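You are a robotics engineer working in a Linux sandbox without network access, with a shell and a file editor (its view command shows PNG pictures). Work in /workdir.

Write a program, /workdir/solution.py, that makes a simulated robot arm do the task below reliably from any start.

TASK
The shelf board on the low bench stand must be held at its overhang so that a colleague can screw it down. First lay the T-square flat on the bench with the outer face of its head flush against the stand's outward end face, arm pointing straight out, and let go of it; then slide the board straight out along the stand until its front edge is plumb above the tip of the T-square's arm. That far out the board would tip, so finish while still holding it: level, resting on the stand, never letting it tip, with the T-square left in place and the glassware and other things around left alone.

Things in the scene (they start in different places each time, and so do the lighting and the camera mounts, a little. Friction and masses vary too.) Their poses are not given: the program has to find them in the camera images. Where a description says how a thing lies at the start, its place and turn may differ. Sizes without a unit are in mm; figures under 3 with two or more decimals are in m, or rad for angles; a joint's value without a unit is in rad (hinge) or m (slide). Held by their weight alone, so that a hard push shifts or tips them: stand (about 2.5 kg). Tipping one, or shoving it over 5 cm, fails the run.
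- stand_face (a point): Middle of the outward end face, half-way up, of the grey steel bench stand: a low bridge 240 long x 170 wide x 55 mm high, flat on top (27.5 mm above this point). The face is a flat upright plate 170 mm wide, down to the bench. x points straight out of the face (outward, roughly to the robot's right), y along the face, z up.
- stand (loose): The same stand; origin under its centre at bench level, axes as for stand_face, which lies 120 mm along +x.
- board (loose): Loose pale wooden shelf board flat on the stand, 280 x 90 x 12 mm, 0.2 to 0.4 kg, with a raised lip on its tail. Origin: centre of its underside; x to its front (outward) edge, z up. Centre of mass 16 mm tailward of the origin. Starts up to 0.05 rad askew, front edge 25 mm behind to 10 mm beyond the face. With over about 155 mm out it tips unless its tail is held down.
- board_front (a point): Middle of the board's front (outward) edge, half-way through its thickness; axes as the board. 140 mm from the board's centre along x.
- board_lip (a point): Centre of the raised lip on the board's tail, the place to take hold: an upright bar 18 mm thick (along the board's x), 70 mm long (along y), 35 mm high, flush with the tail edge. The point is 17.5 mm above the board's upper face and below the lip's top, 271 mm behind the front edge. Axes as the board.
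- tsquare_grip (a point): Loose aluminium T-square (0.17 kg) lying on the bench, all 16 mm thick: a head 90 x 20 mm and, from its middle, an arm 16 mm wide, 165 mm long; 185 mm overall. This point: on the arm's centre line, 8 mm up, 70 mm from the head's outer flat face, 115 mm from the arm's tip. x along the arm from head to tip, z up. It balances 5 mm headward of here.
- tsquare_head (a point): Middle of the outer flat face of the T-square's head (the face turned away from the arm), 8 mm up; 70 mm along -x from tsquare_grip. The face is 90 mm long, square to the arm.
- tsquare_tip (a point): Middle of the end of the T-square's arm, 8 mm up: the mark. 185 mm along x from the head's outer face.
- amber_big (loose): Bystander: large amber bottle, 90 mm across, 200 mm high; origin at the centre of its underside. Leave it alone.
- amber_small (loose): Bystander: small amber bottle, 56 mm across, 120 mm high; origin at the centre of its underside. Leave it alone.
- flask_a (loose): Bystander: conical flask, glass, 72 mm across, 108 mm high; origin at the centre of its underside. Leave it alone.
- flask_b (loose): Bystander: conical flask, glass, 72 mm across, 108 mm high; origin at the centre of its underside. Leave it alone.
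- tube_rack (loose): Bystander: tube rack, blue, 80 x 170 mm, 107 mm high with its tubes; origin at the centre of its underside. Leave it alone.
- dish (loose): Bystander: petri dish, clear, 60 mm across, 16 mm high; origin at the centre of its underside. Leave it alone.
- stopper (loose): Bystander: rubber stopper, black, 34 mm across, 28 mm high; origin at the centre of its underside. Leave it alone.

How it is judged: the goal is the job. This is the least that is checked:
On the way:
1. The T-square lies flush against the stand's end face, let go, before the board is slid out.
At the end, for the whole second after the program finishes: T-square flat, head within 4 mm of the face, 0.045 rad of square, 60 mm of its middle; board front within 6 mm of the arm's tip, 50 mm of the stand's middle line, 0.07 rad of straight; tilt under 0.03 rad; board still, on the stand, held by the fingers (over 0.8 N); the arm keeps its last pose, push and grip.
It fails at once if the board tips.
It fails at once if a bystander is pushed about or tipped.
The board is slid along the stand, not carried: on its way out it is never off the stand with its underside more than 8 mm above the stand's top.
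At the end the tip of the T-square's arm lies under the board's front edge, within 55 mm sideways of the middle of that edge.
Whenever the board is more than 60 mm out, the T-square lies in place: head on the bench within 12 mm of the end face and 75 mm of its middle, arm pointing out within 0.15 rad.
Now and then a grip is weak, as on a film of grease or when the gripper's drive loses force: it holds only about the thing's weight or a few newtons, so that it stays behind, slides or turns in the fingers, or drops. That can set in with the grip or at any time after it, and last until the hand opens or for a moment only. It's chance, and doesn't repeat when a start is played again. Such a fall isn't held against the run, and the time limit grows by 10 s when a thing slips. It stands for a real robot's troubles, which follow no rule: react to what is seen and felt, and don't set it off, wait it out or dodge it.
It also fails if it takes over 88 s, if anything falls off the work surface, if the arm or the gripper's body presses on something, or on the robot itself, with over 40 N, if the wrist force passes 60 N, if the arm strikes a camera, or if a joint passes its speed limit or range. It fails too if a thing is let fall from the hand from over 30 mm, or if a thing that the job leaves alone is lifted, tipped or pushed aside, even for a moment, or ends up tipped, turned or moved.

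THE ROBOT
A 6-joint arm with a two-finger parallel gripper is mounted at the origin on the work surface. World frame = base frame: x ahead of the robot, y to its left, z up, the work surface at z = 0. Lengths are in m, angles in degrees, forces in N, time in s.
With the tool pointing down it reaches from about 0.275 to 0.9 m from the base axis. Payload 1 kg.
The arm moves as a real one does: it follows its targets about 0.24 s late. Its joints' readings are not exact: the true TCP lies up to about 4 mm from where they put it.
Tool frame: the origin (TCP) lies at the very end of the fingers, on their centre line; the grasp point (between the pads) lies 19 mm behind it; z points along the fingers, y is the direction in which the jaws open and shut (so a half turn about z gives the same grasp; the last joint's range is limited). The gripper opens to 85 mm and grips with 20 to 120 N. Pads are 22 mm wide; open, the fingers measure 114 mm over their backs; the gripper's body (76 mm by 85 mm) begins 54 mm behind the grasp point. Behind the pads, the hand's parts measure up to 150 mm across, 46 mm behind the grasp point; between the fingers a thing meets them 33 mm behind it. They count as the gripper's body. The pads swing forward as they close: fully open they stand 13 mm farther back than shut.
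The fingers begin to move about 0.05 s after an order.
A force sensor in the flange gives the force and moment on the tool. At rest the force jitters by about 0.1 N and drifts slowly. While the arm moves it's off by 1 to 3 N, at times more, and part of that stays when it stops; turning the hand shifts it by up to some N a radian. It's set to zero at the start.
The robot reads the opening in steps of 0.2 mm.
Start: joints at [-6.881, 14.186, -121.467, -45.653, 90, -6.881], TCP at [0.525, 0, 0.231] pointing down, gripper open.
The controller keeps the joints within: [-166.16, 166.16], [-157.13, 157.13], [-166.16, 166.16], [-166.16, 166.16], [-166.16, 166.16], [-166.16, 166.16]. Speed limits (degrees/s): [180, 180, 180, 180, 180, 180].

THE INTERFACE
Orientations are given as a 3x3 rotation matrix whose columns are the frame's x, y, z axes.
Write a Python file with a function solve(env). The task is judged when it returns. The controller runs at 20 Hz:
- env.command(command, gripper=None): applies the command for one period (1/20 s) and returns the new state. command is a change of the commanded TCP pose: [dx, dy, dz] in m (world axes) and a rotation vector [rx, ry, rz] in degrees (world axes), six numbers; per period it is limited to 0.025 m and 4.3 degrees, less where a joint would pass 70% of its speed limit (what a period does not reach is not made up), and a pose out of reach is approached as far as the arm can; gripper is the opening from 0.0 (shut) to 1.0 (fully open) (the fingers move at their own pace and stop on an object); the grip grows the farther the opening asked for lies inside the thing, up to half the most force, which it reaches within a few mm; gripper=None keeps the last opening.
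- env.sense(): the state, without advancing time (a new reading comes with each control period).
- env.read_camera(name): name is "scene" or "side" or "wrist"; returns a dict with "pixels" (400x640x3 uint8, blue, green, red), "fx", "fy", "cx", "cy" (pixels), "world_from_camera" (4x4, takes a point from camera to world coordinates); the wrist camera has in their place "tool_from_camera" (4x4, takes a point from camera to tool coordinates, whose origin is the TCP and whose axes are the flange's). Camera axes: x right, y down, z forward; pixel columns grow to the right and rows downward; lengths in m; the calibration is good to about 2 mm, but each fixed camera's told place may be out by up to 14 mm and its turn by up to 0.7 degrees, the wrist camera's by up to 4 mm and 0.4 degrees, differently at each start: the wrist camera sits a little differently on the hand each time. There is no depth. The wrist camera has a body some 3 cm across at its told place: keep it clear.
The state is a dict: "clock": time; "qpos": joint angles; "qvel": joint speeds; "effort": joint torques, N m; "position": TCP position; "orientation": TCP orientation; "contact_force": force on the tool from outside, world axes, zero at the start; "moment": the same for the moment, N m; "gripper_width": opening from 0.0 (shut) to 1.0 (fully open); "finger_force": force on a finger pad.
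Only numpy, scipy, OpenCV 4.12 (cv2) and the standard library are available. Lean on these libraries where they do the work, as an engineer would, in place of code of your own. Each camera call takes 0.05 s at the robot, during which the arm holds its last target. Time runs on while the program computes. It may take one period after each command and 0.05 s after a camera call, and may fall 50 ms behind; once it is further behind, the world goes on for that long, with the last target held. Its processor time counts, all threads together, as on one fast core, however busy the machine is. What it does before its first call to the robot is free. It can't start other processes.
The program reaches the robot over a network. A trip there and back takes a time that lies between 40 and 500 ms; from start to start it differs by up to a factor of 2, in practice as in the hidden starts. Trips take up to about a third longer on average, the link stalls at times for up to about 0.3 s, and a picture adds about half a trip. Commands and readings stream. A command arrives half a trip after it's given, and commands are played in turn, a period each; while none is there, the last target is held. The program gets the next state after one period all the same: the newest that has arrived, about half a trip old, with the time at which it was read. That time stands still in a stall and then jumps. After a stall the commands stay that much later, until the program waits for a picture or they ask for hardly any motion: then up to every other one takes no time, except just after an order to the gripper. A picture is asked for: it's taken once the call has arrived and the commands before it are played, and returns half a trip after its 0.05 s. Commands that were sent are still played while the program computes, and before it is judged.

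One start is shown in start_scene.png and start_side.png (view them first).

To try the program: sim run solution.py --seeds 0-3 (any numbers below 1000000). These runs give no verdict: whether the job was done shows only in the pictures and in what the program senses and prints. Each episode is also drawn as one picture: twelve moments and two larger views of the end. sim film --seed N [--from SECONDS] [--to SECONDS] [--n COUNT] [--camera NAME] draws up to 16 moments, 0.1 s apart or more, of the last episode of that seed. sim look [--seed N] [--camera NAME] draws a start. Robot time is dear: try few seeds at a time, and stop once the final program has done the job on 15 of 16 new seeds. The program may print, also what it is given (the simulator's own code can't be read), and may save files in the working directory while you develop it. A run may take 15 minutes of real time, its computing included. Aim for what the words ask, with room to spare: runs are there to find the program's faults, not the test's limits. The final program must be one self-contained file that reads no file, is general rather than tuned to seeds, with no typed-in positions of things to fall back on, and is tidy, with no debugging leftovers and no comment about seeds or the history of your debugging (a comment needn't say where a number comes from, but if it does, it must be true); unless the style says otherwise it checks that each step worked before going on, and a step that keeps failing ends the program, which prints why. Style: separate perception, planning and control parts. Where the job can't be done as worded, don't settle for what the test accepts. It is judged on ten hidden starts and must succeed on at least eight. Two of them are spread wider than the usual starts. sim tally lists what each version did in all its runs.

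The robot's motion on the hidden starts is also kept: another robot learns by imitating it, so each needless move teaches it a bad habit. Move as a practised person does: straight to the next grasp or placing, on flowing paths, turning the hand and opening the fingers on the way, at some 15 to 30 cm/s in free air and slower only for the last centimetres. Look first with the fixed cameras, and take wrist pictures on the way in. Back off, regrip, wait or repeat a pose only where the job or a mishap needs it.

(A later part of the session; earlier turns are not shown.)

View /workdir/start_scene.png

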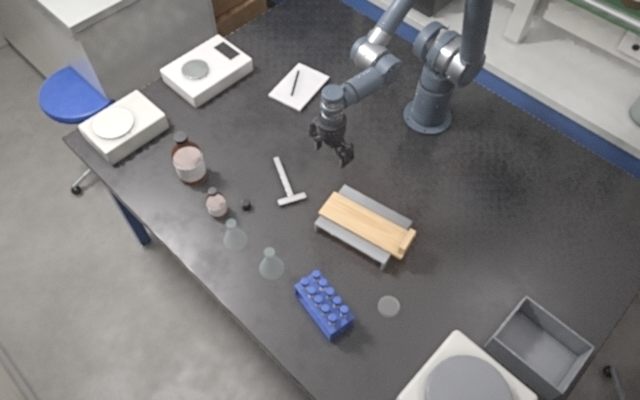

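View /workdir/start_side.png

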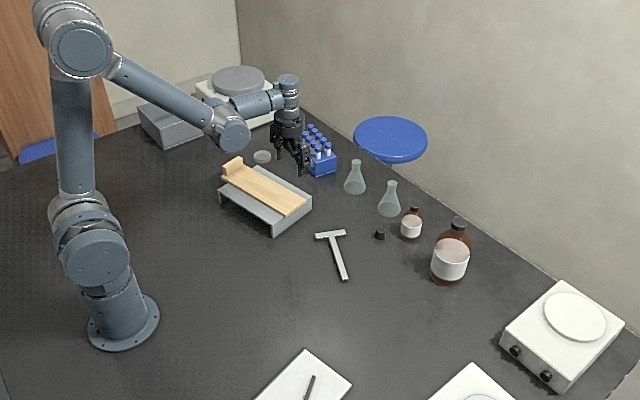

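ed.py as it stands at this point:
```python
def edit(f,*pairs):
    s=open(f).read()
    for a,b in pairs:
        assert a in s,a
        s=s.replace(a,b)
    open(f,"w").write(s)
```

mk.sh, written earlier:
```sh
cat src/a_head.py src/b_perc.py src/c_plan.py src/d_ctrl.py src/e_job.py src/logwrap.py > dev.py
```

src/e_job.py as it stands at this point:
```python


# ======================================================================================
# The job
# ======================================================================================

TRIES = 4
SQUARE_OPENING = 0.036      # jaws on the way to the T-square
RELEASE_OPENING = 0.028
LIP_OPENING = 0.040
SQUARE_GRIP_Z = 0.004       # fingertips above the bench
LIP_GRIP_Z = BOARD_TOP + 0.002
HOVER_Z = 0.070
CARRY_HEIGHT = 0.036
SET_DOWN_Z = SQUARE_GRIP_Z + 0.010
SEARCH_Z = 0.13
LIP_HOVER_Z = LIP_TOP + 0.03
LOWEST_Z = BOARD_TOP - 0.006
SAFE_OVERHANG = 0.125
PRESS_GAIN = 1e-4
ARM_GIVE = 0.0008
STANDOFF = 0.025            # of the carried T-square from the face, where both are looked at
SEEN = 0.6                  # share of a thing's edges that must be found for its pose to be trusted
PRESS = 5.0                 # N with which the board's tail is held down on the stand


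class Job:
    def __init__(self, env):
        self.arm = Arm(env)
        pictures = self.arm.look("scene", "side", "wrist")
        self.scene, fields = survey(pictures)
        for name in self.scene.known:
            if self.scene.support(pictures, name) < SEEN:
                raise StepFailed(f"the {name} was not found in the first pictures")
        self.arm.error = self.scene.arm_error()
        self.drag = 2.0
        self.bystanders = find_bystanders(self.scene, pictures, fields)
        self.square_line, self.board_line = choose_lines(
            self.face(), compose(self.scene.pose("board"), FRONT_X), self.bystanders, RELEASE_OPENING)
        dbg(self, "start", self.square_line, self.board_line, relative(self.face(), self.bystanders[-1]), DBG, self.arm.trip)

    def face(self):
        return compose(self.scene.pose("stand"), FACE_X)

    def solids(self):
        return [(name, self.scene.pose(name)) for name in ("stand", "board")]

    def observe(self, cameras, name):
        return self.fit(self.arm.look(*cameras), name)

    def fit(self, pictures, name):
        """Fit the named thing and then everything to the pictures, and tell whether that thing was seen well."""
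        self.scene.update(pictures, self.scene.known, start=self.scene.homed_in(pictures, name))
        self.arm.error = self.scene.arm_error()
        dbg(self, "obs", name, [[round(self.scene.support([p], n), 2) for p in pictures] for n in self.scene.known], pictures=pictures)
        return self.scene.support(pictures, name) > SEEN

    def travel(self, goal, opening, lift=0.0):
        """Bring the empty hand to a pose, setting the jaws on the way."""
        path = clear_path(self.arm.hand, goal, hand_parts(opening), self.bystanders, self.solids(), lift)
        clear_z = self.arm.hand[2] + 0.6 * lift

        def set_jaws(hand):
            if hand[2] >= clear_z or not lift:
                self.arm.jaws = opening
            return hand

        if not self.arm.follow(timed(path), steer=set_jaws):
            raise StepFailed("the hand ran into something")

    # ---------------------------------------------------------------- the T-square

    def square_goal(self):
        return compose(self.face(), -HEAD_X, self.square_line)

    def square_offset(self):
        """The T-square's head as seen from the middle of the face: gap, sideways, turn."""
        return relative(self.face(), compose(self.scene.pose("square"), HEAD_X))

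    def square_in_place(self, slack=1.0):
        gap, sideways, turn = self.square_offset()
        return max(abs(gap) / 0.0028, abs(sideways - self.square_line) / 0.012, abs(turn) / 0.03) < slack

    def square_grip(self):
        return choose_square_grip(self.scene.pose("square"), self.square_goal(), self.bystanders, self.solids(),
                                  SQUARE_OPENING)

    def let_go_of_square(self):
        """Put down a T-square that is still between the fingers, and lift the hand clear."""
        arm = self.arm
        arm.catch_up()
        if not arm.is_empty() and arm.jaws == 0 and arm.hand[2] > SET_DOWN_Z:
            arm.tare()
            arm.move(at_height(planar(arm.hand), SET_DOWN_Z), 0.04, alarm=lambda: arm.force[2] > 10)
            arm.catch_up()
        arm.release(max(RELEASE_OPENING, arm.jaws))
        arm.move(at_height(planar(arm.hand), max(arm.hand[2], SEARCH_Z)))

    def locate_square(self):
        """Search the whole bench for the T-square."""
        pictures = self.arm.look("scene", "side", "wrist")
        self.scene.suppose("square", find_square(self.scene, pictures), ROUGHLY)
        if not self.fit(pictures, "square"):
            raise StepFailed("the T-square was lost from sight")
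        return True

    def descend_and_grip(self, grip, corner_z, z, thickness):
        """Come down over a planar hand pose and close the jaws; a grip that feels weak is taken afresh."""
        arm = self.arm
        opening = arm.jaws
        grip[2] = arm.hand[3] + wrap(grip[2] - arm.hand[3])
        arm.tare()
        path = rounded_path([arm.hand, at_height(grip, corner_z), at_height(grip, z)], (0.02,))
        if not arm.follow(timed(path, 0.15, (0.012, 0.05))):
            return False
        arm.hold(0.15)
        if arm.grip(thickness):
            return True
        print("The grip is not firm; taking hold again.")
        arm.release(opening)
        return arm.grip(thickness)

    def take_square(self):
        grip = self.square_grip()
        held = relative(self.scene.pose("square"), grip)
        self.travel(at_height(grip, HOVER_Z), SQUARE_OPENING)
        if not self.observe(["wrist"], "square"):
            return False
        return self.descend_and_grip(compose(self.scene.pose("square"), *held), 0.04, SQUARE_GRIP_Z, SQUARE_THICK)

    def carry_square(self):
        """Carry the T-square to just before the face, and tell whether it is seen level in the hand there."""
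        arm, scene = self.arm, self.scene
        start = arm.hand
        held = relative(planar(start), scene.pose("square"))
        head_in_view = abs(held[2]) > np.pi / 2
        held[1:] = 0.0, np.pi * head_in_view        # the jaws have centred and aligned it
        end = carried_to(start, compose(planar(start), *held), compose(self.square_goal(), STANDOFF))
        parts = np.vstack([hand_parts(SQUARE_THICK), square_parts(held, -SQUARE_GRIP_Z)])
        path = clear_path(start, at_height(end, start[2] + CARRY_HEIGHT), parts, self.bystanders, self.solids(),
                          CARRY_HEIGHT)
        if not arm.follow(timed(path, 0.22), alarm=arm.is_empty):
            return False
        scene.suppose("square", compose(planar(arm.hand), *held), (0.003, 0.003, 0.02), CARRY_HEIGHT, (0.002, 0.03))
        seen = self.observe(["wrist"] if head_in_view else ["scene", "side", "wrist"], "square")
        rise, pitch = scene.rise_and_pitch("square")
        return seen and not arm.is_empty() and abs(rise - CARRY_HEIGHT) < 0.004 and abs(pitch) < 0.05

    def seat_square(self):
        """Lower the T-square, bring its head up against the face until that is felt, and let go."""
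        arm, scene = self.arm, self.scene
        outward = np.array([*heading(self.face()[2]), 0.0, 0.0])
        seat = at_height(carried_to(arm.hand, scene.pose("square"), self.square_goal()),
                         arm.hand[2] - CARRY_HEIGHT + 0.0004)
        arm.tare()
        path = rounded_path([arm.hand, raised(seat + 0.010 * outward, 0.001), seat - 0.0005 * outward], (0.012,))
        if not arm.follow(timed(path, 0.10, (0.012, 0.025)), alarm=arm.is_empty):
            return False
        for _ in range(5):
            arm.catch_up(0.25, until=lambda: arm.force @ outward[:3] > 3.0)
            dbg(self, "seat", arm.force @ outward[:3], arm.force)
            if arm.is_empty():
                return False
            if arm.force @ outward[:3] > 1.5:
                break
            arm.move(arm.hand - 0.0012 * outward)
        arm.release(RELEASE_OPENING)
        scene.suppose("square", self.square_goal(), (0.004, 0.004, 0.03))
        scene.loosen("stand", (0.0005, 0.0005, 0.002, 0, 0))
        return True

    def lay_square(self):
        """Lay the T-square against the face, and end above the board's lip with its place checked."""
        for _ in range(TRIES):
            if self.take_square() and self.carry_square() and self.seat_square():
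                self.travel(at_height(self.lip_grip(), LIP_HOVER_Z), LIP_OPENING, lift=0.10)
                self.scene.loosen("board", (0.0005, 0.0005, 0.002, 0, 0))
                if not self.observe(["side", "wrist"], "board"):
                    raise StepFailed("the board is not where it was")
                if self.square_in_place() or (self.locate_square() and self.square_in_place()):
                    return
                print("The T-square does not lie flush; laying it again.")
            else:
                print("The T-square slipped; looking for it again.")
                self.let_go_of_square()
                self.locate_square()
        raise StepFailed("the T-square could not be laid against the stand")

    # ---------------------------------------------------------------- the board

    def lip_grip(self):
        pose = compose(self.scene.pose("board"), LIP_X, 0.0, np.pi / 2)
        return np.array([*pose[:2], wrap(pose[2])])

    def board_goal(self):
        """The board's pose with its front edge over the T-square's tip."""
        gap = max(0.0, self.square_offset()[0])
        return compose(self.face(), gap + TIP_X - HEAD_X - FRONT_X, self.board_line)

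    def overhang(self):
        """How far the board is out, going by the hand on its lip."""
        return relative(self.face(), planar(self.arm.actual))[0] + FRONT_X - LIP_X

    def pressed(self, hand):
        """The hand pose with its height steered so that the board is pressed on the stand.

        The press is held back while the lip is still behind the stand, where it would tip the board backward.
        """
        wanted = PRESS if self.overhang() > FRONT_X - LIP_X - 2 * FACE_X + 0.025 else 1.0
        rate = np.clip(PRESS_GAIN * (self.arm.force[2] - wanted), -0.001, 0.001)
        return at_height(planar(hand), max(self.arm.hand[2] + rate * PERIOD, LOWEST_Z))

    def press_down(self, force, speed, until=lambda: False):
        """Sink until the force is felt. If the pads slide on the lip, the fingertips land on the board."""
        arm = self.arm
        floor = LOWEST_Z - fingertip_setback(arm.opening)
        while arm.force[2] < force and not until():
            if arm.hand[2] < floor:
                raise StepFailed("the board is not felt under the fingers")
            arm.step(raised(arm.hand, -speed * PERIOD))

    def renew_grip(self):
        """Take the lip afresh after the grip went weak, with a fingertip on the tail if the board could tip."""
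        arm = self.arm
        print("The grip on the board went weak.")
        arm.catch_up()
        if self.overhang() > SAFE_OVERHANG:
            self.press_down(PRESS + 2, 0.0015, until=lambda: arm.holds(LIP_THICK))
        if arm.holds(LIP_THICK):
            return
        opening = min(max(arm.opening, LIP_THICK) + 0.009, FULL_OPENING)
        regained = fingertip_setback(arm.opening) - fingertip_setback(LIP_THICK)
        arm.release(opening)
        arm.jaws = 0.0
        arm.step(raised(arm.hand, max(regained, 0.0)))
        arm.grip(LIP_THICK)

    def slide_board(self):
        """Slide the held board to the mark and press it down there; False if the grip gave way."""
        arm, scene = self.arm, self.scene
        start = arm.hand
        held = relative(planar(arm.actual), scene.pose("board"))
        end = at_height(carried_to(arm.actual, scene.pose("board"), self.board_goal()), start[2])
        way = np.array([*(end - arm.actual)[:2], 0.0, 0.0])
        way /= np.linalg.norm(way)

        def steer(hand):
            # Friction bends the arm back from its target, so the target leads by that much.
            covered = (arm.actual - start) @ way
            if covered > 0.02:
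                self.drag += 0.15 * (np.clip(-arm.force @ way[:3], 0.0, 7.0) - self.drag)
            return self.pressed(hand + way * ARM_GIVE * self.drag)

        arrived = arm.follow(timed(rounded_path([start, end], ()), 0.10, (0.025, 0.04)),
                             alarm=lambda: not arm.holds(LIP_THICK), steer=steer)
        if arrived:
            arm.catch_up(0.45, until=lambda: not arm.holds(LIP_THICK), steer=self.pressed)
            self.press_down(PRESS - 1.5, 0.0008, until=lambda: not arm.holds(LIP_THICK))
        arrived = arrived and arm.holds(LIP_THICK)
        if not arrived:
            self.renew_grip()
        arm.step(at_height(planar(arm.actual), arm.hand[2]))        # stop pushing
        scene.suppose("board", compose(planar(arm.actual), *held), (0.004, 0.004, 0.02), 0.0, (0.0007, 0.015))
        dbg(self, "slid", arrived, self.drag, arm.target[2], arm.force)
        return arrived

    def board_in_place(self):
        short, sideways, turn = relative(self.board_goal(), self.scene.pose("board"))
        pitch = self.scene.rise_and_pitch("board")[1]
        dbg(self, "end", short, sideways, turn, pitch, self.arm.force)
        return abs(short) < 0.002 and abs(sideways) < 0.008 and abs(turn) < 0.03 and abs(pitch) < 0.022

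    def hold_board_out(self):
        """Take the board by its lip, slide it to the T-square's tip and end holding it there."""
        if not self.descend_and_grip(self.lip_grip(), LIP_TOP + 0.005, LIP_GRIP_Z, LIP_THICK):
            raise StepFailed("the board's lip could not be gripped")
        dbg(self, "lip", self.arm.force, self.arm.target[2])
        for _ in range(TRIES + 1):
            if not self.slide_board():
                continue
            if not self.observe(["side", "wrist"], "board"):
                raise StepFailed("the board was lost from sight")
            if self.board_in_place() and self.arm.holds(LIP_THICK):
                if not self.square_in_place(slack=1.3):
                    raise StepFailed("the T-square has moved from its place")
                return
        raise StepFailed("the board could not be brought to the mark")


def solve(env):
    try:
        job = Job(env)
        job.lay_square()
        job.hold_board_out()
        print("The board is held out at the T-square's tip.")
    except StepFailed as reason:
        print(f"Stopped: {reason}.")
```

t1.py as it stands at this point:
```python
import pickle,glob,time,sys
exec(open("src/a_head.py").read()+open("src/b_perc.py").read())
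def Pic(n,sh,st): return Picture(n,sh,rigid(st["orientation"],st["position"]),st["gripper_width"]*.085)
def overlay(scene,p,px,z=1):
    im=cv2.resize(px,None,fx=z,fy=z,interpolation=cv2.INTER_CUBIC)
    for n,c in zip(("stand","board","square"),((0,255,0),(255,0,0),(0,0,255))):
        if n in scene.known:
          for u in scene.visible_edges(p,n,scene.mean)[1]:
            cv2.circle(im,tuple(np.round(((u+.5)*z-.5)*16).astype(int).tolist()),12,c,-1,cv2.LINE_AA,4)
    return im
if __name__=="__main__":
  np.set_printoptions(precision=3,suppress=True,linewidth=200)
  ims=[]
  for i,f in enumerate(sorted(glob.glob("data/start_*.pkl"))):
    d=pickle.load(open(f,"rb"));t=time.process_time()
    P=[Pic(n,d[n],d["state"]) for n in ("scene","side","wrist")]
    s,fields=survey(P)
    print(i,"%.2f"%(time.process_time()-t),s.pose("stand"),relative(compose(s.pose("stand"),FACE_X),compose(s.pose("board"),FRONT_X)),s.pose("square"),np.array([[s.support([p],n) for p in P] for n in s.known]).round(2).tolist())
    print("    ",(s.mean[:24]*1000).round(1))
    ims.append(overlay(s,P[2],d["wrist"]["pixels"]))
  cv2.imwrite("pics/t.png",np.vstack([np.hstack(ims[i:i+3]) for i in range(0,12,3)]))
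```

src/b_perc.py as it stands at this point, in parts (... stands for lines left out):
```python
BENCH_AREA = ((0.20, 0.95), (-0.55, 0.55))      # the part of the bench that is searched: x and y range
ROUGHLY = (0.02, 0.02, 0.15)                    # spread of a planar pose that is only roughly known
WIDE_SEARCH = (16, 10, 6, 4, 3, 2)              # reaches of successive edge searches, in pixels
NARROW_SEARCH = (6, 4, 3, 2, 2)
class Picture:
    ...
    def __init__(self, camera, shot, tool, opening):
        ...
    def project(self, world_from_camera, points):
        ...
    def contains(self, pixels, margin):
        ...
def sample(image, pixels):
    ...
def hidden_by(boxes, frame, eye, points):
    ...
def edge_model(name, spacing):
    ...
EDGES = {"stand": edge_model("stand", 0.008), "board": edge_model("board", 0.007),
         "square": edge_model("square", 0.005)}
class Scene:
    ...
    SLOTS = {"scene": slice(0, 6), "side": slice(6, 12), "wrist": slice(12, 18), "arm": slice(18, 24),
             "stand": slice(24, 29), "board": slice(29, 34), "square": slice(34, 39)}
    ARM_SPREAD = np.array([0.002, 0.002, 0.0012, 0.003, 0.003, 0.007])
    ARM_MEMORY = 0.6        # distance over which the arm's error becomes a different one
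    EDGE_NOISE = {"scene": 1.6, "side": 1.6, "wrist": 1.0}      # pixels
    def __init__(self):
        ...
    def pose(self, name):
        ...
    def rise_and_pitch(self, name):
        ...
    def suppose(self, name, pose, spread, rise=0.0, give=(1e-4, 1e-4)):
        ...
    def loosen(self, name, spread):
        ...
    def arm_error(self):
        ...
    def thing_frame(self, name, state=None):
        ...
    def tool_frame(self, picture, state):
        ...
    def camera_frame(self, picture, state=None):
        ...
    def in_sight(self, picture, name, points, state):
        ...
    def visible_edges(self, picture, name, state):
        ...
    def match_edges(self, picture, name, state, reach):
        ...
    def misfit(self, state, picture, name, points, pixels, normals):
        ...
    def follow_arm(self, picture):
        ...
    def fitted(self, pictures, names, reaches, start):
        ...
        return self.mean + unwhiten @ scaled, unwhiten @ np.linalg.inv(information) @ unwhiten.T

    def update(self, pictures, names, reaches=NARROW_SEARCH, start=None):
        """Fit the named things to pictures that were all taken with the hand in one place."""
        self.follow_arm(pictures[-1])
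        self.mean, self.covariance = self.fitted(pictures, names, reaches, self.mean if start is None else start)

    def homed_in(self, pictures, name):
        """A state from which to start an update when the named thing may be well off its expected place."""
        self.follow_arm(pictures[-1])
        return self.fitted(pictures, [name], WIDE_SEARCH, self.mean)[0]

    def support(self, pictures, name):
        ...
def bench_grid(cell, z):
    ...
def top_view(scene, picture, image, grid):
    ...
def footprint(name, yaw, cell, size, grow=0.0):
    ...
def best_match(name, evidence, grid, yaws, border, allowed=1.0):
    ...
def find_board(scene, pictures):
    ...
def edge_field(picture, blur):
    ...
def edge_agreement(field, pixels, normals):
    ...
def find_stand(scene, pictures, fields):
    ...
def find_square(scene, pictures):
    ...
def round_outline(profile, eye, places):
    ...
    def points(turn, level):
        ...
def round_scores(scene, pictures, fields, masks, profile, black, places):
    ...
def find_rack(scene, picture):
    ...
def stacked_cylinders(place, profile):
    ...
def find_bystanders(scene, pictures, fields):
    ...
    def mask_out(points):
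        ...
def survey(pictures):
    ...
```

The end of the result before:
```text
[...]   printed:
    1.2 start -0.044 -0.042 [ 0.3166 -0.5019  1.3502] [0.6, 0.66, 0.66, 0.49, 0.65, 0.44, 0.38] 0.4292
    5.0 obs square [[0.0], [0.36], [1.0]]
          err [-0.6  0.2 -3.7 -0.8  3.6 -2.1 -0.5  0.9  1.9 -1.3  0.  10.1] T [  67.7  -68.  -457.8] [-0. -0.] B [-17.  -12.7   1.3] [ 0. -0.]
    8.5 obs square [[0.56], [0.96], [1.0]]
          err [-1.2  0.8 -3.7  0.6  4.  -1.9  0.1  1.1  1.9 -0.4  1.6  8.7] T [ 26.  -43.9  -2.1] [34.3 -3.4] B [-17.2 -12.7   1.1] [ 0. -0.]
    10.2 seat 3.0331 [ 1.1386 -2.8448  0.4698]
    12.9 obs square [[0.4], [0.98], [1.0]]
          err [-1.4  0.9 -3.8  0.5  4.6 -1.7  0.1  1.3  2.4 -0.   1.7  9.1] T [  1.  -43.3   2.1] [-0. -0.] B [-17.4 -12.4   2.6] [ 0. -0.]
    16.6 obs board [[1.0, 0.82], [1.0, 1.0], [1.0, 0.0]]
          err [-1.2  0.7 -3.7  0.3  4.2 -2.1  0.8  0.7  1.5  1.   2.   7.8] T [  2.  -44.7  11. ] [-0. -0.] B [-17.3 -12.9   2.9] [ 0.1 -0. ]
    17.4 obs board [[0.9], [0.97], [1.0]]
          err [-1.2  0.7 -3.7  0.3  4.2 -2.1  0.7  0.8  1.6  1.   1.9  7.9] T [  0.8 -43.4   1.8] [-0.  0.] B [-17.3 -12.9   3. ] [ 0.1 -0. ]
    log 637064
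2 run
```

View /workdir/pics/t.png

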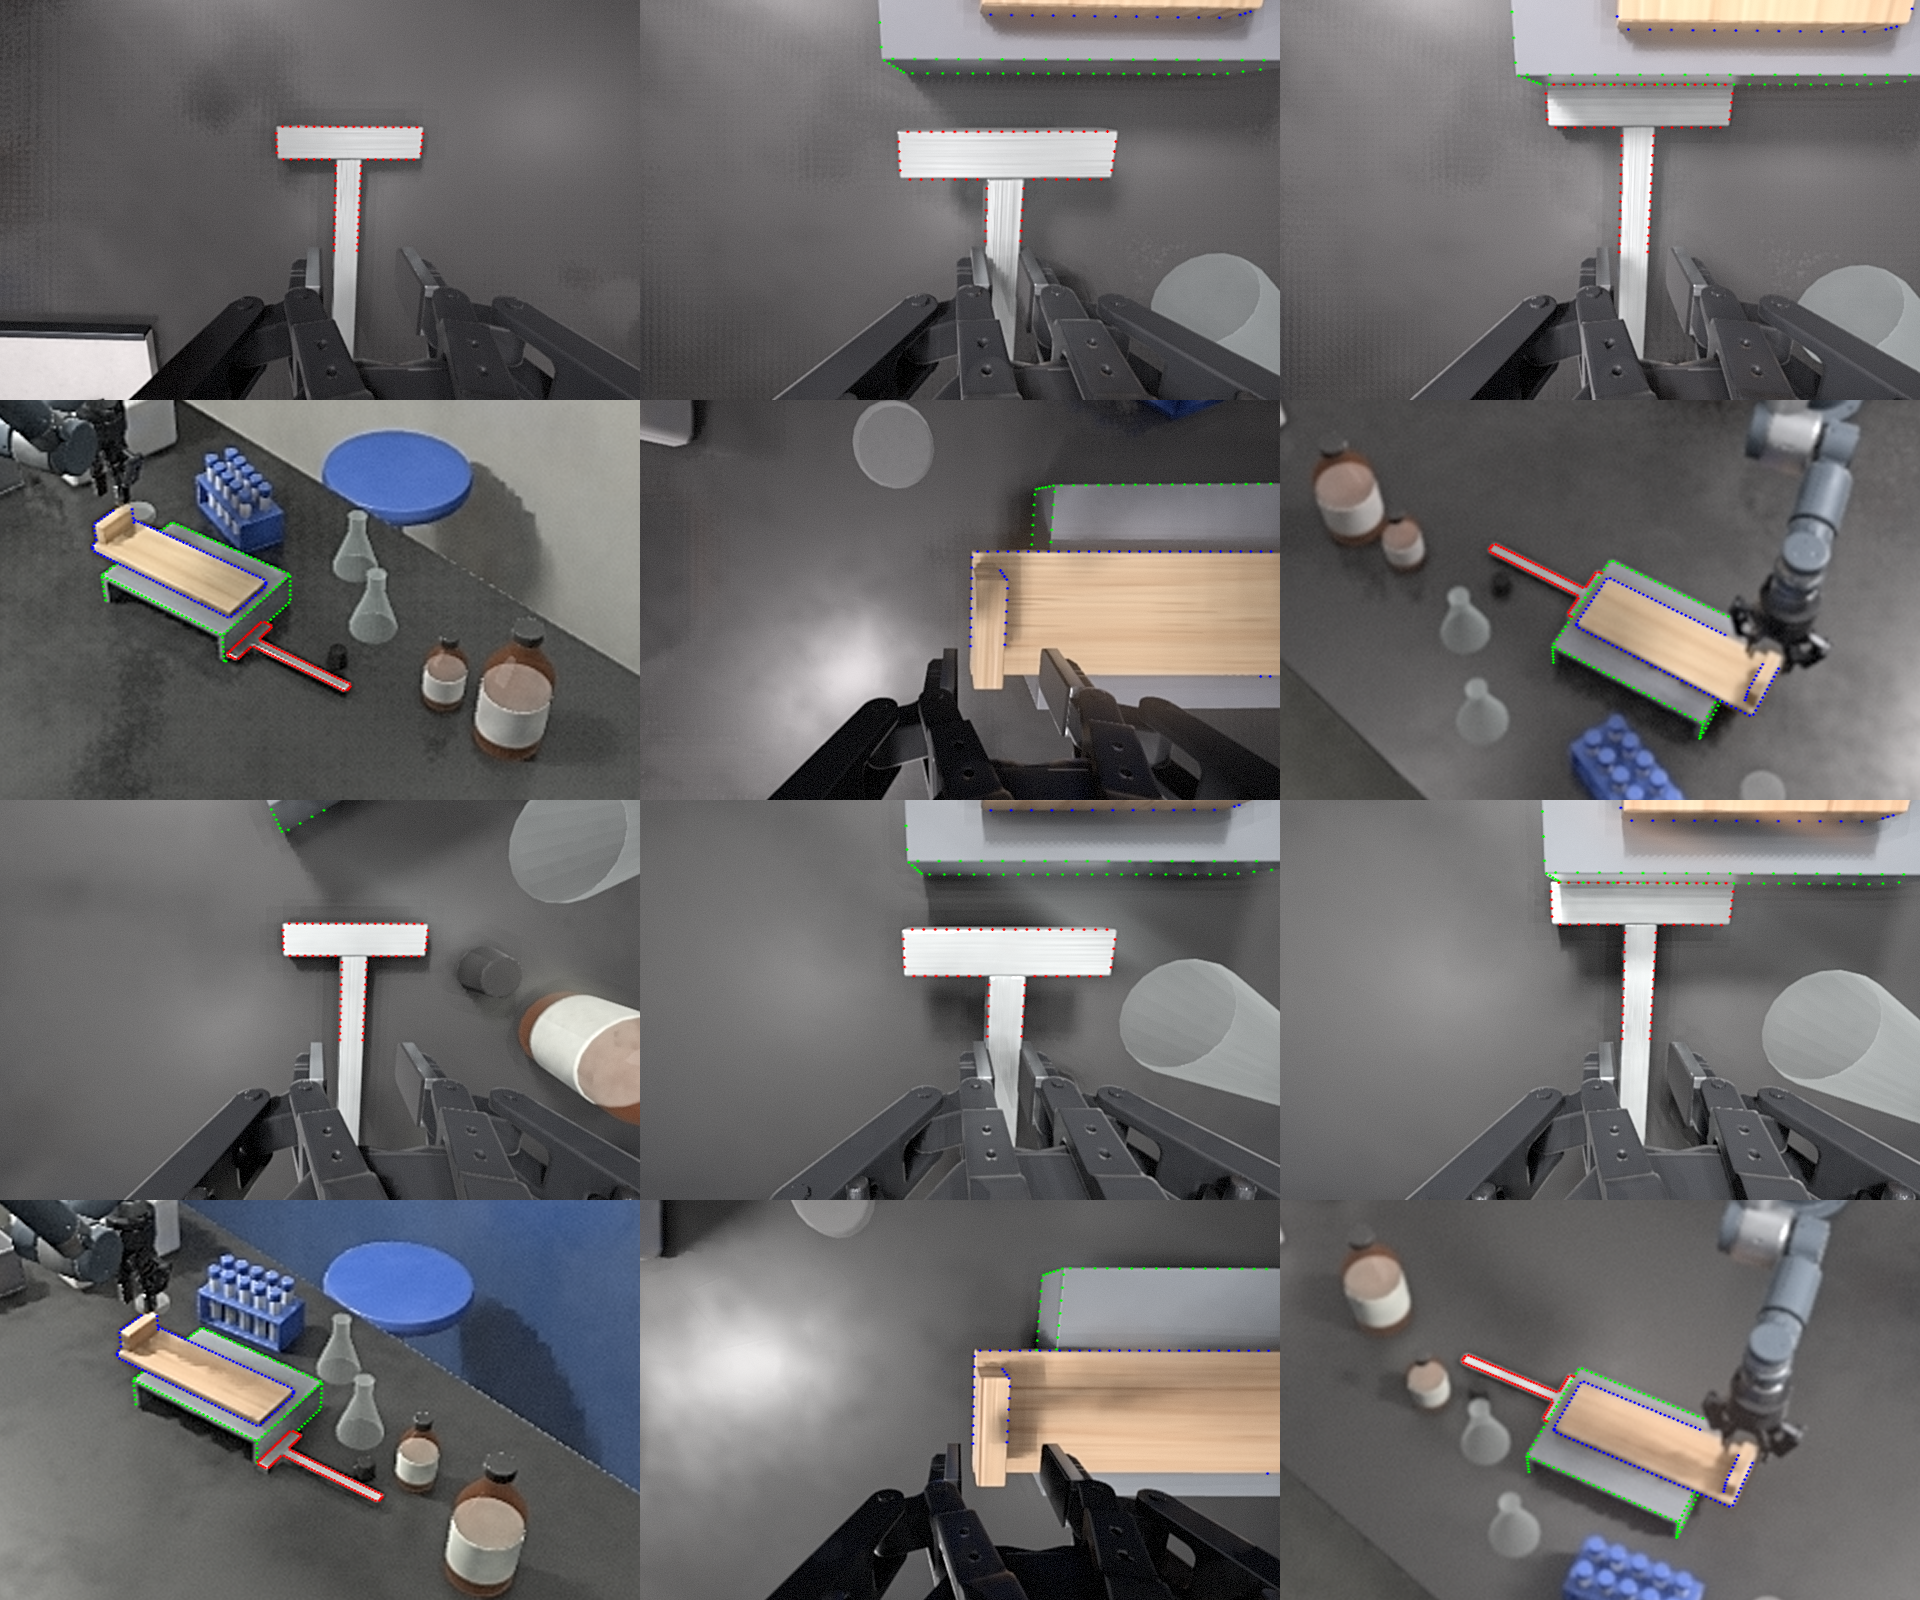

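```bash
cd /workdir; cat > src/e_job.py <<'E'


# ======================================================================================
# The job
# ======================================================================================

TRIES = 4
SEEN = 0.6                  # share of a thing's edges that must be found for its pose to be trusted

SQUARE_OPENING = 0.036      # jaws on the way to the T-square
RELEASE_OPENING = 0.028
SQUARE_HOVER_Z = 0.070
SQUARE_GRIP_Z = 0.004
CARRY_HEIGHT = 0.036        # above the stopper, yet below a board that overhangs the face
STANDOFF = 0.025            # of the carried T-square from the face, where both are looked at
SET_DOWN_Z = 0.014          # for letting go of a T-square that has shifted in the fingers
SEARCH_Z = 0.130

LIP_OPENING = 0.040
LIP_HOVER_Z = LIP_TOP + 0.030
LIP_GRIP_Z = BOARD_TOP + 0.002      # a fingertip this close over the tail catches the board if the grip fails
LOWEST_Z = BOARD_TOP - 0.006
LIP_ON_STAND = 0.055        # overhang from which the lip is over the stand
SAFE_OVERHANG = 0.125       # overhang up to which the board lies safely by itself
PRESS_DEPTH = 0.0005        # a target this far below the hand presses the board on the stand with some N
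ARM_GIVE = 0.0008           # m per N by which a sideways load bends the arm


class Job:
    """The steps of the job. Each is checked by sight or by feel before the next begins."""

    def __init__(self, env):
        self.arm = Arm(env)
        pictures = self.arm.look("scene", "side", "wrist")
        self.scene, fields = survey(pictures)
        for name in self.scene.known:
            if self.scene.support(pictures, name) < SEEN:
                raise StepFailed(f"the {name} was not found in the first pictures")
        self.arm.error = self.scene.arm_error()
        self.bystanders = find_bystanders(self.scene, pictures, fields)
        self.square_line, self.board_line = choose_lines(
            self.face(), compose(self.scene.pose("board"), FRONT_X), self.bystanders, RELEASE_OPENING)
        self.drag = 2.0     # N of friction on the sliding board, measured while it slides
        dbg(self, "start", self.square_line, self.board_line, DBG, self.arm.trip)

    def face(self):
        return compose(self.scene.pose("stand"), FACE_X)

    def solids(self):
        return [(name, self.scene.pose(name)) for name in ("stand", "board")]

    def sees(self, pictures, *names):
        """Fit the named things and then everything to the pictures; tell for each whether it was seen well."""
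        self.scene.update(pictures, self.scene.known, start=self.scene.homed_in(pictures, names))
        self.arm.error = self.scene.arm_error()
        dbg(self, "obs", names, [[round(self.scene.support([p], n), 2) for p in pictures] for n in self.scene.known], pictures=pictures)
        return [self.scene.support(pictures, name) > SEEN for name in names]

    def travel(self, goal, opening, lift=0.0):
        """Bring the empty hand to a pose, setting the jaws on the way once they are clear."""
        arm = self.arm
        path = clear_path(arm.hand, goal, hand_parts(opening), self.bystanders, self.solids(), lift)
        clear_z = arm.hand[2] + 0.6 * lift if lift else 0.0

        def set_jaws(hand):
            if hand[2] > clear_z:
                arm.jaws = opening
            return hand

        arm.tare()
        if not arm.follow(timed(path), steer=set_jaws):
            raise StepFailed("the hand ran into something")

    def descend_and_grip(self, grip, corner_z, z, thickness):
        """Come down over a planar hand pose and close the jaws; a grip that feels weak is taken afresh."""
        arm = self.arm
        opening = arm.jaws
        grip = np.array([*grip[:2], arm.hand[3] + wrap(grip[2] - arm.hand[3])])
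        arm.tare()
        path = rounded_path([arm.hand, at_height(grip, corner_z), at_height(grip, z)], (0.02,))
        if not arm.follow(timed(path, 0.15, (0.012, 0.05))):
            return False
        arm.hold(0.15)
        for _ in range(2):
            if arm.grip(thickness):
                return True
            print("The grip is not firm; letting go.")
            arm.release(opening)
        return False

    # ---------------------------------------------------------------- the T-square

    def square_goal(self):
        return compose(self.face(), -HEAD_X, self.square_line)

    def square_offset(self):
        """The T-square's head as seen from the middle of the face: gap, sideways, turn."""
        return relative(self.face(), compose(self.scene.pose("square"), HEAD_X))

    def square_in_place(self, most_gap=0.0025):
        gap, sideways, turn = self.square_offset()
        return abs(gap) < most_gap and abs(sideways - self.square_line) < 0.008 and abs(turn) < 0.03

    def take_square(self):
        square = self.scene.pose("square")
        grip = choose_square_grip(square, self.square_goal(), self.bystanders, self.solids(), SQUARE_OPENING)
        self.travel(at_height(grip, SQUARE_HOVER_Z), SQUARE_OPENING)
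        if not all(self.sees(self.arm.look("wrist"), "square")):
            return False
        grip = compose(self.scene.pose("square"), *relative(square, grip))
        return self.descend_and_grip(grip, 0.04, SQUARE_GRIP_Z, SQUARE_THICK)

    def carry_square(self):
        """Carry the T-square to just before the face, and tell whether it is seen level in the hand there."""
        arm, scene = self.arm, self.scene
        start = arm.hand
        held = relative(planar(start), scene.pose("square"))
        head_in_view = abs(held[2]) > np.pi / 2
        held[1:] = 0.0, np.pi * head_in_view        # the jaws have centred and aligned it
        end = carried_to(start, compose(planar(start), *held), compose(self.square_goal(), STANDOFF))
        parts = np.vstack([hand_parts(SQUARE_THICK), square_parts(held, -SQUARE_GRIP_Z)])
        path = clear_path(start, at_height(end, start[2] + CARRY_HEIGHT), parts, self.bystanders, self.solids(),
                          CARRY_HEIGHT)
        if not arm.follow(timed(path, 0.22), alarm=arm.is_empty):
            return False
        scene.suppose("square", compose(planar(arm.hand), *held), (0.003, 0.003, 0.02), CARRY_HEIGHT, (0.002, 0.03))
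        seen, = self.sees(arm.look("wrist") if head_in_view else arm.look("scene", "side", "wrist"), "square")
        rise, pitch = scene.rise_and_pitch("square")
        return seen and not arm.is_empty() and abs(rise - CARRY_HEIGHT) < 0.004 and abs(pitch) < 0.05

    def seat_square(self):
        """Lower the T-square, bring its head up against the face until that is felt, and let go."""
        arm, scene = self.arm, self.scene
        outward = np.array([*heading(self.face()[2]), 0.0, 0.0])
        seat = at_height(carried_to(arm.hand, scene.pose("square"), self.square_goal()),
                         arm.hand[2] - CARRY_HEIGHT + 0.0004)
        arm.tare()
        path = rounded_path([arm.hand, raised(seat + 0.010 * outward, 0.001), seat - 0.0005 * outward], (0.012,))
        if not arm.follow(timed(path, 0.10, (0.012, 0.025)), alarm=arm.is_empty):
            return False
        for _ in range(5):
            arm.catch_up(0.3, until=lambda: arm.force @ outward[:3] > 3.0)
            dbg(self, "seat", arm.force @ outward[:3], arm.force)
            if arm.is_empty():
                return False
            if arm.force @ outward[:3] > 1.8:
                break
            arm.move(arm.hand - 0.0012 * outward)
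        arm.release(RELEASE_OPENING)
        scene.suppose("square", self.square_goal(), (0.004, 0.004, 0.03))
        for name in ("stand", "board"):
            scene.loosen(name, (0.0005, 0.0005, 0.002, 0.0, 0.0))
        return True

    def let_go_of_square(self):
        """Put down a T-square that is still between the fingers, and lift the hand clear."""
        arm = self.arm
        arm.catch_up()
        if arm.jaws == 0 and not arm.is_empty() and arm.hand[2] > SET_DOWN_Z:
            arm.tare()
            arm.move(at_height(planar(arm.hand), SET_DOWN_Z), 0.04, alarm=lambda: arm.force[2] > 10)
            arm.catch_up()
        arm.release(max(RELEASE_OPENING, arm.jaws))
        arm.move(at_height(planar(arm.hand), max(arm.hand[2], SEARCH_Z)))

    def locate_square(self):
        """Search the whole bench for the T-square."""
        pictures = self.arm.look("scene", "side", "wrist")
        self.scene.suppose("square", find_square(self.scene, pictures), ROUGHLY)
        if not all(self.sees(pictures, "square")):
            raise StepFailed("the T-square was lost from sight")

    def lay_square(self):
        """Lay the T-square against the face, and end above the board's lip with both looked at."""
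        for _ in range(TRIES):
            if not (self.take_square() and self.carry_square() and self.seat_square()):
                print("The T-square slipped; looking for it again.")
                self.let_go_of_square()
                self.locate_square()
                continue
            self.travel(at_height(self.lip_grip(), LIP_HOVER_Z), LIP_OPENING, lift=0.10)
            board_seen, square_seen = self.sees(self.arm.look("scene", "wrist"), "board", "square")
            if not board_seen:
                raise StepFailed("the board is not where it was")
            if not (square_seen and self.square_in_place()):
                self.locate_square()
            if self.square_in_place():
                return
            print("The T-square does not lie flush; laying it again.")
        raise StepFailed("the T-square could not be laid against the stand")

    # ---------------------------------------------------------------- the board

    def lip_grip(self):
        pose = compose(self.scene.pose("board"), LIP_X, 0.0, np.pi / 2)
        return np.array([*pose[:2], wrap(pose[2])])

    def board_goal(self):
        """The board's pose with its front edge over the T-square's tip.

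        The head was felt to touch the face, so a gap that the cameras show counts for half.
        """
        gap = max(0.0, self.square_offset()[0]) / 2
        return compose(self.face(), gap + TIP_X - HEAD_X - FRONT_X, self.board_line)

    def overhang(self):
        """How far the board is out, going by the hand on its lip."""
        return relative(self.face(), planar(self.arm.actual))[0] + FRONT_X - LIP_X

    def grip_failed(self):
        return not self.arm.holds(LIP_THICK)

    def press_down(self, force, speed, until):
        """Sink until the force is felt. If the pads slide on the lip, a fingertip lands on the board."""
        arm = self.arm
        floor = LOWEST_Z - fingertip_setback(arm.opening)
        while arm.force[2] < force and not until():
            if arm.hand[2] < floor:
                raise StepFailed("the board is not felt under the fingers")
            arm.step(raised(arm.hand, -speed * PERIOD))

    def renew_grip(self):
        """Take the lip afresh after the grip went weak, with a fingertip on the tail if the board could tip."""
        arm = self.arm
        print("The grip on the board went weak.")
        arm.catch_up(until=lambda: arm.holds(LIP_THICK))
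        if self.overhang() > SAFE_OVERHANG:
            self.press_down(7.0, 0.0015, until=lambda: arm.holds(LIP_THICK))
        if self.grip_failed():
            forward_swing = max(0.0, fingertip_setback(arm.opening) - fingertip_setback(LIP_THICK))
            arm.release(min(max(arm.opening, LIP_THICK) + 0.009, FULL_OPENING))
            arm.jaws = 0.0
            arm.step(raised(arm.hand, forward_swing))
            arm.grip(LIP_THICK)

    def slide_board(self):
        """Slide the held board to the mark and press it down there; False if the grip gave way."""
        arm, scene = self.arm, self.scene
        start = arm.actual
        held = relative(planar(start), scene.pose("board"))
        end = at_height(carried_to(start, scene.pose("board"), self.board_goal()), start[2])
        way = (end - start) * (1, 1, 0, 0)
        way /= np.linalg.norm(way) + 1e-9

        def pressed(hand):
            # Pressing on a lip that is still behind the stand would tip the board backward.
            z = arm.actual[2] - PRESS_DEPTH if self.overhang() > LIP_ON_STAND else start[2] - 0.0001
            return at_height(planar(hand), np.clip(z, LOWEST_Z, start[2] + PRESS_DEPTH))

        def pushed(hand):
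            # Friction bends the arm back from its target, so the target leads by that much.
            if (arm.actual - start) @ way > 0.02:
                self.drag += 0.15 * (np.clip(-arm.force @ way[:3], 0.0, 7.0) - self.drag)
            return pressed(hand + way * ARM_GIVE * self.drag)

        arrived = arm.follow(timed(rounded_path([start, end], ()), 0.10, (0.025, 0.04)), self.grip_failed, pushed)
        if arrived:
            arm.catch_up(0.45, self.grip_failed, pressed)
            self.press_down(3.0, 0.0008, self.grip_failed)
        arrived = arrived and not self.grip_failed()
        if not arrived:
            self.renew_grip()
        arm.step(at_height(planar(arm.actual), arm.hand[2]))        # stop pushing
        scene.suppose("board", compose(planar(arm.actual), *held), (0.004, 0.004, 0.02), 0.0, (0.0007, 0.015))
        dbg(self, "slid", arrived, self.drag, arm.target[2], arm.force)
        return arrived

    def board_in_place(self):
        beyond, sideways, turn = relative(self.board_goal(), self.scene.pose("board"))
        pitch = self.scene.rise_and_pitch("board")[1]
        dbg(self, "end", beyond, sideways, turn, pitch, self.arm.force)
        return abs(beyond) < 0.0025 and abs(sideways) < 0.006 and abs(turn) < 0.03 and abs(pitch) < 0.022

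    def hold_board_out(self):
        """Take the board by its lip, slide it to the T-square's tip and end holding it there."""
        if not self.descend_and_grip(self.lip_grip(), LIP_TOP + 0.005, LIP_GRIP_Z, LIP_THICK):
            raise StepFailed("the board's lip could not be gripped")
        dbg(self, "lip", self.arm.force, self.arm.target[2])
        for _ in range(TRIES + 2):
            if not self.slide_board():
                continue
            if not all(self.sees(self.arm.look("side", "wrist"), "board")):
                raise StepFailed("the board was lost from sight")
            if self.board_in_place() and not self.grip_failed():
                if not self.square_in_place(most_gap=0.004):
                    raise StepFailed("the T-square has moved from its place")
                return
        raise StepFailed("the board could not be brought to the mark")


def solve(env):
    try:
        job = Job(env)
        job.lay_square()
        job.hold_board_out()
        print("The board is held out at the T-square's tip.")
    except StepFailed as reason:
        print(f"Stopped: {reason}.")
E
python3 - <<'E'
from ed import edit
edit("src/b_perc.py",("def homed_in(self, pictures, name)","def homed_in(self, pictures, names)"),("[name], WIDE_SEARCH","names, WIDE_SEARCH"),("the named thing may be well off its expected place","the named things may be well off their expected places"))
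E
sh mk.sh; cat > summ.sh <<'E'
grep -v drawn | grep -v "^  printed" | sed 's/ (forces smoothed.*limit)//; s/err \[[^]]*\]//' 
E
sim run dev.py --seeds 200-207 2>&1 | sh summ.sh
```

```text
seed 200: ran (21.47 s, 1.19 s of it while the program computed)
  peaks: {'wrist_N': 8.38, 'joint_speed': 0.4}
    1.0 start 0.0 0.0 [0.62, 0.72, 0.65, 0.46, 0.55, 0.73, 0.35] 0.3625
    5.0 obs ('square',) [[0.0], [0.0], [1.0]]
           T [ 215.    79.4 -344.5] [-0. -0.] B [ -4.5   0.4 -12.3] [ 0. -0.]
    8.7 obs ('square',) [[0.72], [1.0], [0.98]]
           T [26.3  0.9 -1.5] [34.1 -7.4] B [ -5.1   0.5 -11.6] [ 0. -0.]
    10.3 seat 3.3485 [-1.9488 -3.0663  3.4487]
    14.1 obs ('board', 'square') [[0.9, 0.8], [0.99, 1.0], [1.0, 0.0]]
           T [0.7 0.9 0.4] [-0.  0.] B [ -5.   -0.6 -13.8] [ 0. -0.]
    15.6 lip [ 0.7001  0.0588 -0.6714] 0.068
    19.1 slid True 2.6413 0.0684 [0.8995 2.4721 7.3759]
    20.0 obs ('board',) [[0.99, 0.81], [0.92, 1.0], [0.96, 0.0]]
           T [ 1.4  0.9 -0.9] [-0.  0.] B [183.9   2.4   6.3] [0.4 1.1]
    20.0 end -0.0018 0.0015 0.0063 0.0011 [-0.6785  1.4371  7.0368]
    The board is held out at the T-square's tip.
    log 376833
seed 201: ran (55.83 s, 2.34 s of it while the program computed)
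  peaks: {'wrist_N': 5.82, 'joint_speed': 0.41}
    1.0 start 0.0 0.002 [0.58, 0.46, 0.39, 0.39, 0.68, 0.68, 0.35] 0.375
    4.8 obs ('square',) [[0.0], [0.0], [1.0]]
           T [ 85.2 -89.9 -85.4] [-0. -0.] B [-0.7  1.4  4.4] [ 0. -0.]
    8.1 obs ('square',) [[0.88], [0.95], [1.0]]
           T [27.3 -0.1  0.8] [34.7  2.3] B [-1.2  1.5  4.6] [ 0. -0.]
    9.6 seat 3.1116 [ 0.6856 -3.0864  0.7669]
    13.4 obs ('board', 'square') [[0.86, 0.8], [0.98, 1.0], [1.0, 0.0]]
           T [ 2.9  0.2 -7.8] [ 0. -0.] B [-1.1  0.4  4. ] [ 0. -0.]
    14.7 obs ('square',) [[0.86, 0.99, 0.8], [0.99, 0.98, 1.0], [1.0, 1.0, 0.0]]
           T [ 2.8  0.5 -0.6] [ 0. -0.] B [-1.1  0.5  4.2] [ 0. -0.]
    The T-square does not lie flush; laying it again.
    18.0 obs ('square',) [[1.0], [1.0], [0.8]]
           T [ 2.5  1.3 -5.2] [-0. -0.] B [-1.   0.6  4.7] [ 0. -0.]
    20.9 obs ('square',) [[0.84], [1.0], [0.83]]
           T [22.9 -0.4  2.6] [34.4 -8.3] B [-1.2  0.6  4.6] [ 0. -0.]
    22.7 seat 2.282 [ 0.1194 -2.279   0.6574]
    26.6 obs ('board', 'square') [[0.86, 0.8], [0.98, 1.0], [1.0, 0.0]]
           T [ 2.7  1.5 -7.9] [ 0. -0.] B [-1.2  0.3  3.9] [ 0. -0.]
    27.9 obs ('square',) [[0.86, 0.99, 0.8], [0.98, 0.98, 1.0], [1.0, 1.0, 0.0]]
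           T [ 2.7  0.2 -0.1] [ 0. -0.] B [-1.2  0.4  4. ] [ 0. -0.]
    The T-square does not lie flush; laying it again.
    31.1 obs ('square',) [[1.0], [1.0], [0.79]]
           T [ 2.3  1.1 -6. ] [-0. -0.] B [-1.1  0.6  4.8] [ 0. -0.]
    34.1 obs ('square',) [[0.88], [0.93], [0.83]]
           T [22.4 -0.5  2.8] [34.4 -8.6] B [-1.2  0.6  4.8] [ 0. -0.]
    35.9 seat 2.0382 [ 0.4754 -2.0202  0.3347]
    39.8 obs ('board', 'square') [[0.87, 0.8], [0.95, 1.0], [1.0, 0.0]]
           T [ 2.6  1.3 -8.2] [ 0. -0.] B [-1.1  0.4  4.4] [ 0. -0.]
    41.0 obs ('square',) [[0.86, 0.99, 0.8], [0.96, 0.98, 0.97], [1.0, 1.0, 0.0]]
           T [2.7 0.3 0.9] [ 0. -0.] B [-1.1  0.5  4.4] [ 0.1 -0. ]
    The T-square does not lie flush; laying it again.
    44.2 obs ('square',) [[1.0], [1.0], [0.79]]
           T [ 2.3  1.  -3.9] [-0. -0.] B [-1.   0.6  4.7] [ 0.1 -0. ]
    47.2 obs ('square',) [[0.88], [0.98], [0.83]]
           T [22.7 -0.7  2. ] [ 34.1 -12.7] B [-1.2  0.6  4.7] [ 0.1 -0. ]
    49.0 seat 2.0518 [ 0.4087 -2.0365  0.1692]
    52.9 obs ('board', 'square') [[0.87, 0.8], [0.99, 1.0], [1.0, 0.0]]
           T [ 2.6  0.5 -8. ] [ 0. -0.] B [-1.2  0.4  3.9] [ 0.1 -0. ]
    54.2 obs ('square',) [[0.86, 0.99, 0.8], [0.95, 0.98, 1.0], [1.0, 1.0, 0.0]]
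           T [ 2.7  0.8 -0.1] [ 0. -0.] B [-1.2  0.5  4. ] [ 0.1 -0. ]
    The T-square does not lie flush; laying it again.
    Stopped: the T-square could not be laid against the stand.
    log 641801
seed 202: ran (21.06 s, 1.17 s of it while the program computed)
  peaks: {'wrist_N': 8.35, 'joint_speed': 0.43}
    0.9 start -0.05 -0.02 [0.64, 0.72, 0.67, 0.51, 0.66, 0.52, 0.37] 0.3042
    4.9 obs ('square',) [[0.0], [1.0], [1.0]]
           T [  56.5 -165.1  352.8] [-0. -0.] B [-14.3   2.4  34.5] [ 0. -0.]
    8.1 obs ('square',) [[0.48], [0.96], [1.0]]
           T [ 25.3 -50.1   1.7] [34.1 -9.9] B [-14.5   2.4  34.7] [ 0. -0.]
    9.7 seat 3.1782 [ 0.9299 -3.1081 -0.2144]
    13.4 obs ('board', 'square') [[0.89, 0.83], [0.99, 1.0], [1.0, 0.0]]
           T [  1.  -49.2  -2.2] [-0.  0.] B [-14.7   1.6  35. ] [ 0. -0.]
    14.9 lip [ 0.4123  0.011  -0.6131] 0.0681
    The grip on the board went weak.
    16.1 slid False 1.8732 0.0687 [-0.1827 -0.0508  3.1756]
    18.8 slid True 1.3209 0.0658 [0.1172 1.6394 5.0078]
    19.6 obs ('board',) [[1.0, 0.75], [1.0, 1.0], [0.98, 0.0]]
           T [  1.4 -49.9   0.4] [-0.  0.] B [185.6 -14.6  18.1] [-0.  8.]
    19.6 end -0.0001 0.0028 0.0181 0.008 [-0.1481  1.7927  4.9115]
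    The board is held out at the T-square's tip.
    log 770869
seed 203: ran (20.01 s, 1.19 s of it while the program computed)
  peaks: {'wrist_N': 6.62, 'joint_speed': 0.4}
    0.7 start 0.0 0.014 [0.56, 0.69, 0.66, 0.45, 0.75, 0.46, 0.35] 0.2625
    4.1 obs ('square',) [[0.0], [0.0], [1.0]]
           T [ 199.3  155.9 -509.9] [-0. -0.] B [-14.7  13.3  -4.8] [-0.  0.]
    7.8 obs ('square',) [[0.72], [0.95], [0.94]]
           T [25.6  1.6  3. ] [34.8  0. ] B [-14.4  13.5  -4.3] [ 0. -0.]
    9.2 seat 3.3141 [-1.7496 -3.0964  4.0114]
    12.9 obs ('board', 'square') [[0.9, 0.81], [0.98, 1.0], [1.0, 0.0]]
           T [ 2.2 -0.9  5.9] [0. 0.] B [-14.3  12.4  -4.4] [ 0. -0.]
    14.4 lip [-1.5572 -0.7761  4.1312] 0.0672
    17.9 slid True 1.6504 0.0663 [0.82   2.1671 4.2708]
    18.6 obs ('board',) [[0.99, 0.81], [0.99, 1.0], [0.94, 0.0]]
           T [ 2.2 -0.7  0.9] [ 0. -0.] B [187.8  13.8  -0.9] [ 0.5 -0.8]
    18.6 end 0.0017 -0.0 -0.0009 -0.0008 [1.0864 2.2487 4.3954]
    The board is held out at the T-square's tip.
    log 009511
seed 204: ran (22.57 s, 1.13 s of it while the program computed)
  peaks: {'wrist_N': 9.47, 'joint_speed': 0.4}
    1.2 start 0.0 -0.016 [0.6, 0.51, 0.45, 0.49, 0.61, 0.75, 0.46] 0.4
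    4.8 obs ('square',) [[0.0], [0.0], [1.0]]
           T [ 312.5  262.1 -688.8] [-0. -0.] B [-26.2 -16.  -23.8] [ 0. -0.]
    9.3 obs ('square',) [[0.0], [0.97], [0.94]]
           T [26.3  3.5  5.3] [34.8 -1.1] B [-26.2 -15.9 -23.2] [ 0. -0.]
    10.8 seat 3.1731 [-1.8471 -2.9342  5.0855]
    14.9 obs ('board', 'square') [[0.89, 0.8], [0.99, 0.97], [1.0, 0.0]]
           T [-0.1  0.1  0.5] [-0. -0.] B [-25.  -16.4 -25.3] [ 0. -0.]
    16.4 lip [ 0.3977 -0.4696  0.4825] 0.0666
    20.1 slid True 2.5618 0.0672 [1.004  2.1204 5.6404]
    21.1 obs ('board',) [[0.99, 0.81], [0.98, 1.0], [0.68, 0.0]]
           T [ 0.1  0.1 -0.8] [-0.  0.] B [184.6 -13.7   8.8] [ 0.3 -1.4]
    21.1 end -0.0005 0.0011 0.0088 -0.0014 [-0.906   0.6458  6.4281]
    The board is held out at the T-square's tip.
    log 111210
seed 205: ran (20.02 s, 1.15 s of it while the program computed)
  peaks: {'wrist_N': 7.98, 'joint_speed': 0.42}
    0.8 start 0.0 -0.02 [0.52, 0.61, 0.65, 0.48, 0.58, 0.51, 0.42] 0.2916
    4.5 obs ('square',) [[0.0], [0.0], [1.0]]
           T [ 82.8 127.8 236.2] [-0. -0.] B [-10.4 -21.1 -43.4] [ 0. -0.]
    7.9 obs ('square',) [[0.72], [0.95], [0.73]]
           T [25.9  0.9  3.6] [34.8 -0. ] B [-10.7 -21.1 -42.8] [ 0. -0.]
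    9.3 seat 3.0276 [-1.6338 -2.7997  2.8266]
    13.0 obs ('board', 'square') [[0.9, 0.79], [1.0, 1.0], [1.0, 0.0]]
           T [ 0.2  0.3 -2.7] [0. 0.] B [-10.5 -21.3 -43.4] [ 0. -0.]
    14.5 lip [-0.1334 -0.5008  0.9666] 0.0684
    17.9 slid True 2.3836 0.0687 [0.9166 2.5363 6.377 ]
    18.6 obs ('board',) [[0.99, 0.81], [0.99, 1.0], [0.6, 0.0]]
           T [ 0.5  0.3 -1.9] [-0.  0.] B [185.1 -18.3   2.8] [ 0.2 -0.8]
    18.6 end -0.0002 0.0013 0.0028 -0.0008 [-0.66    1.7628  6.5615]
    The board is held out at the T-square's tip.
    log 983649
seed 206: ran (20.2 s, 1.2 s of it while the program computed)
  peaks: {'wrist_N': 7.91, 'joint_speed': 0.37}
    0.8 start 0.0 -0.01 [0.57, 0.71, 0.58, 0.51, 0.57, 0.61, 0.35] 0.3041
    3.9 obs ('square',) [[0.32], [0.84], [1.0]]
           T [ 183.4  -71.3 1112. ] [-0.  0.] B [  6.2 -10.6  36.1] [-0.  0.]
    8.1 obs ('square',) [[0.88, 0.32, 0.0], [0.95, 0.85, 0.0], [1.0, 1.0, 1.0]]
           T [25.8  0.8  5.7] [35.7  3.4] B [  6.2 -10.7  36. ] [0. 0.]
    9.5 seat 3.5389 [-1.1889 -3.4422  1.5307]
    13.2 obs ('board', 'square') [[0.87, 0.8], [1.0, 0.97], [1.0, 0.0]]
           T [ 1.3 -0.   3.6] [0. 0.] B [  6.1 -11.5  34.5] [0. 0.]
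    14.7 lip [ 0.4974  0.1601 -1.8094] 0.0683
    18.0 slid True 3.0664 0.0686 [0.5872 3.1468 7.1572]
    18.8 obs ('board',) [[0.99, 0.81], [0.97, 1.0], [0.92, 0.0]]
           T [1.3 0.1 2.3] [-0.  0.] B [184.9  -6.3  11.7] [0.3 0.9]
    18.8 end -0.0007 0.0021 0.0117 0.0009 [-0.5783  2.0229  7.1569]
    The board is held out at the T-square's tip.
    log 554712
seed 207: ran (21.07 s, 1.1 s of it while the program computed)
  peaks: {'wrist_N': 9.88, 'joint_speed': 0.43}
    1.1 start 0.0 -0.006 [0.56, 0.65, 0.58, 0.46, 0.67, 0.63, 0.31] 0.4
    4.8 obs ('square',) [[0.0], [0.0], [1.0]]
           T [126.  130.2 106.3] [-0. -0.] B [  3.3  -5.7 -26.2] [ 0. -0.]
    8.4 obs ('square',) [[0.88], [0.93], [0.83]]
           T [25.3  1.8  3.3] [35.1  2.7] B [  3.2  -5.5 -24.9] [ 0. -0.]
    9.9 seat 3.5262 [-1.4817 -3.5719  4.9656]
    13.8 obs ('board', 'square') [[0.89, 0.81], [0.92, 1.0], [1.0, 0.0]]
           T [-0.1  1.  -1.8] [-0. -0.] B [  3.1  -5.2 -25.8] [ 0. -0.]
    15.3 lip [ 0.4271 -0.2211  0.6489] 0.068
    18.7 slid True 2.7979 0.0683 [0.2578 2.9471 8.9891]
    19.6 obs ('board',) [[0.99, 0.81], [0.97, 1.0], [1.0, 0.0]]
           T [ 0.8  0.8 -0.9] [-0. -0.] B [184.9  -3.8   4.6] [ 0.2 -4.1]
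    19.6 end -0.0005 0.0015 0.0046 -0.0041 [-1.0929  0.8879  9.3511]
    The board is held out at the T-square's tip.
    log 092989
8 run
```

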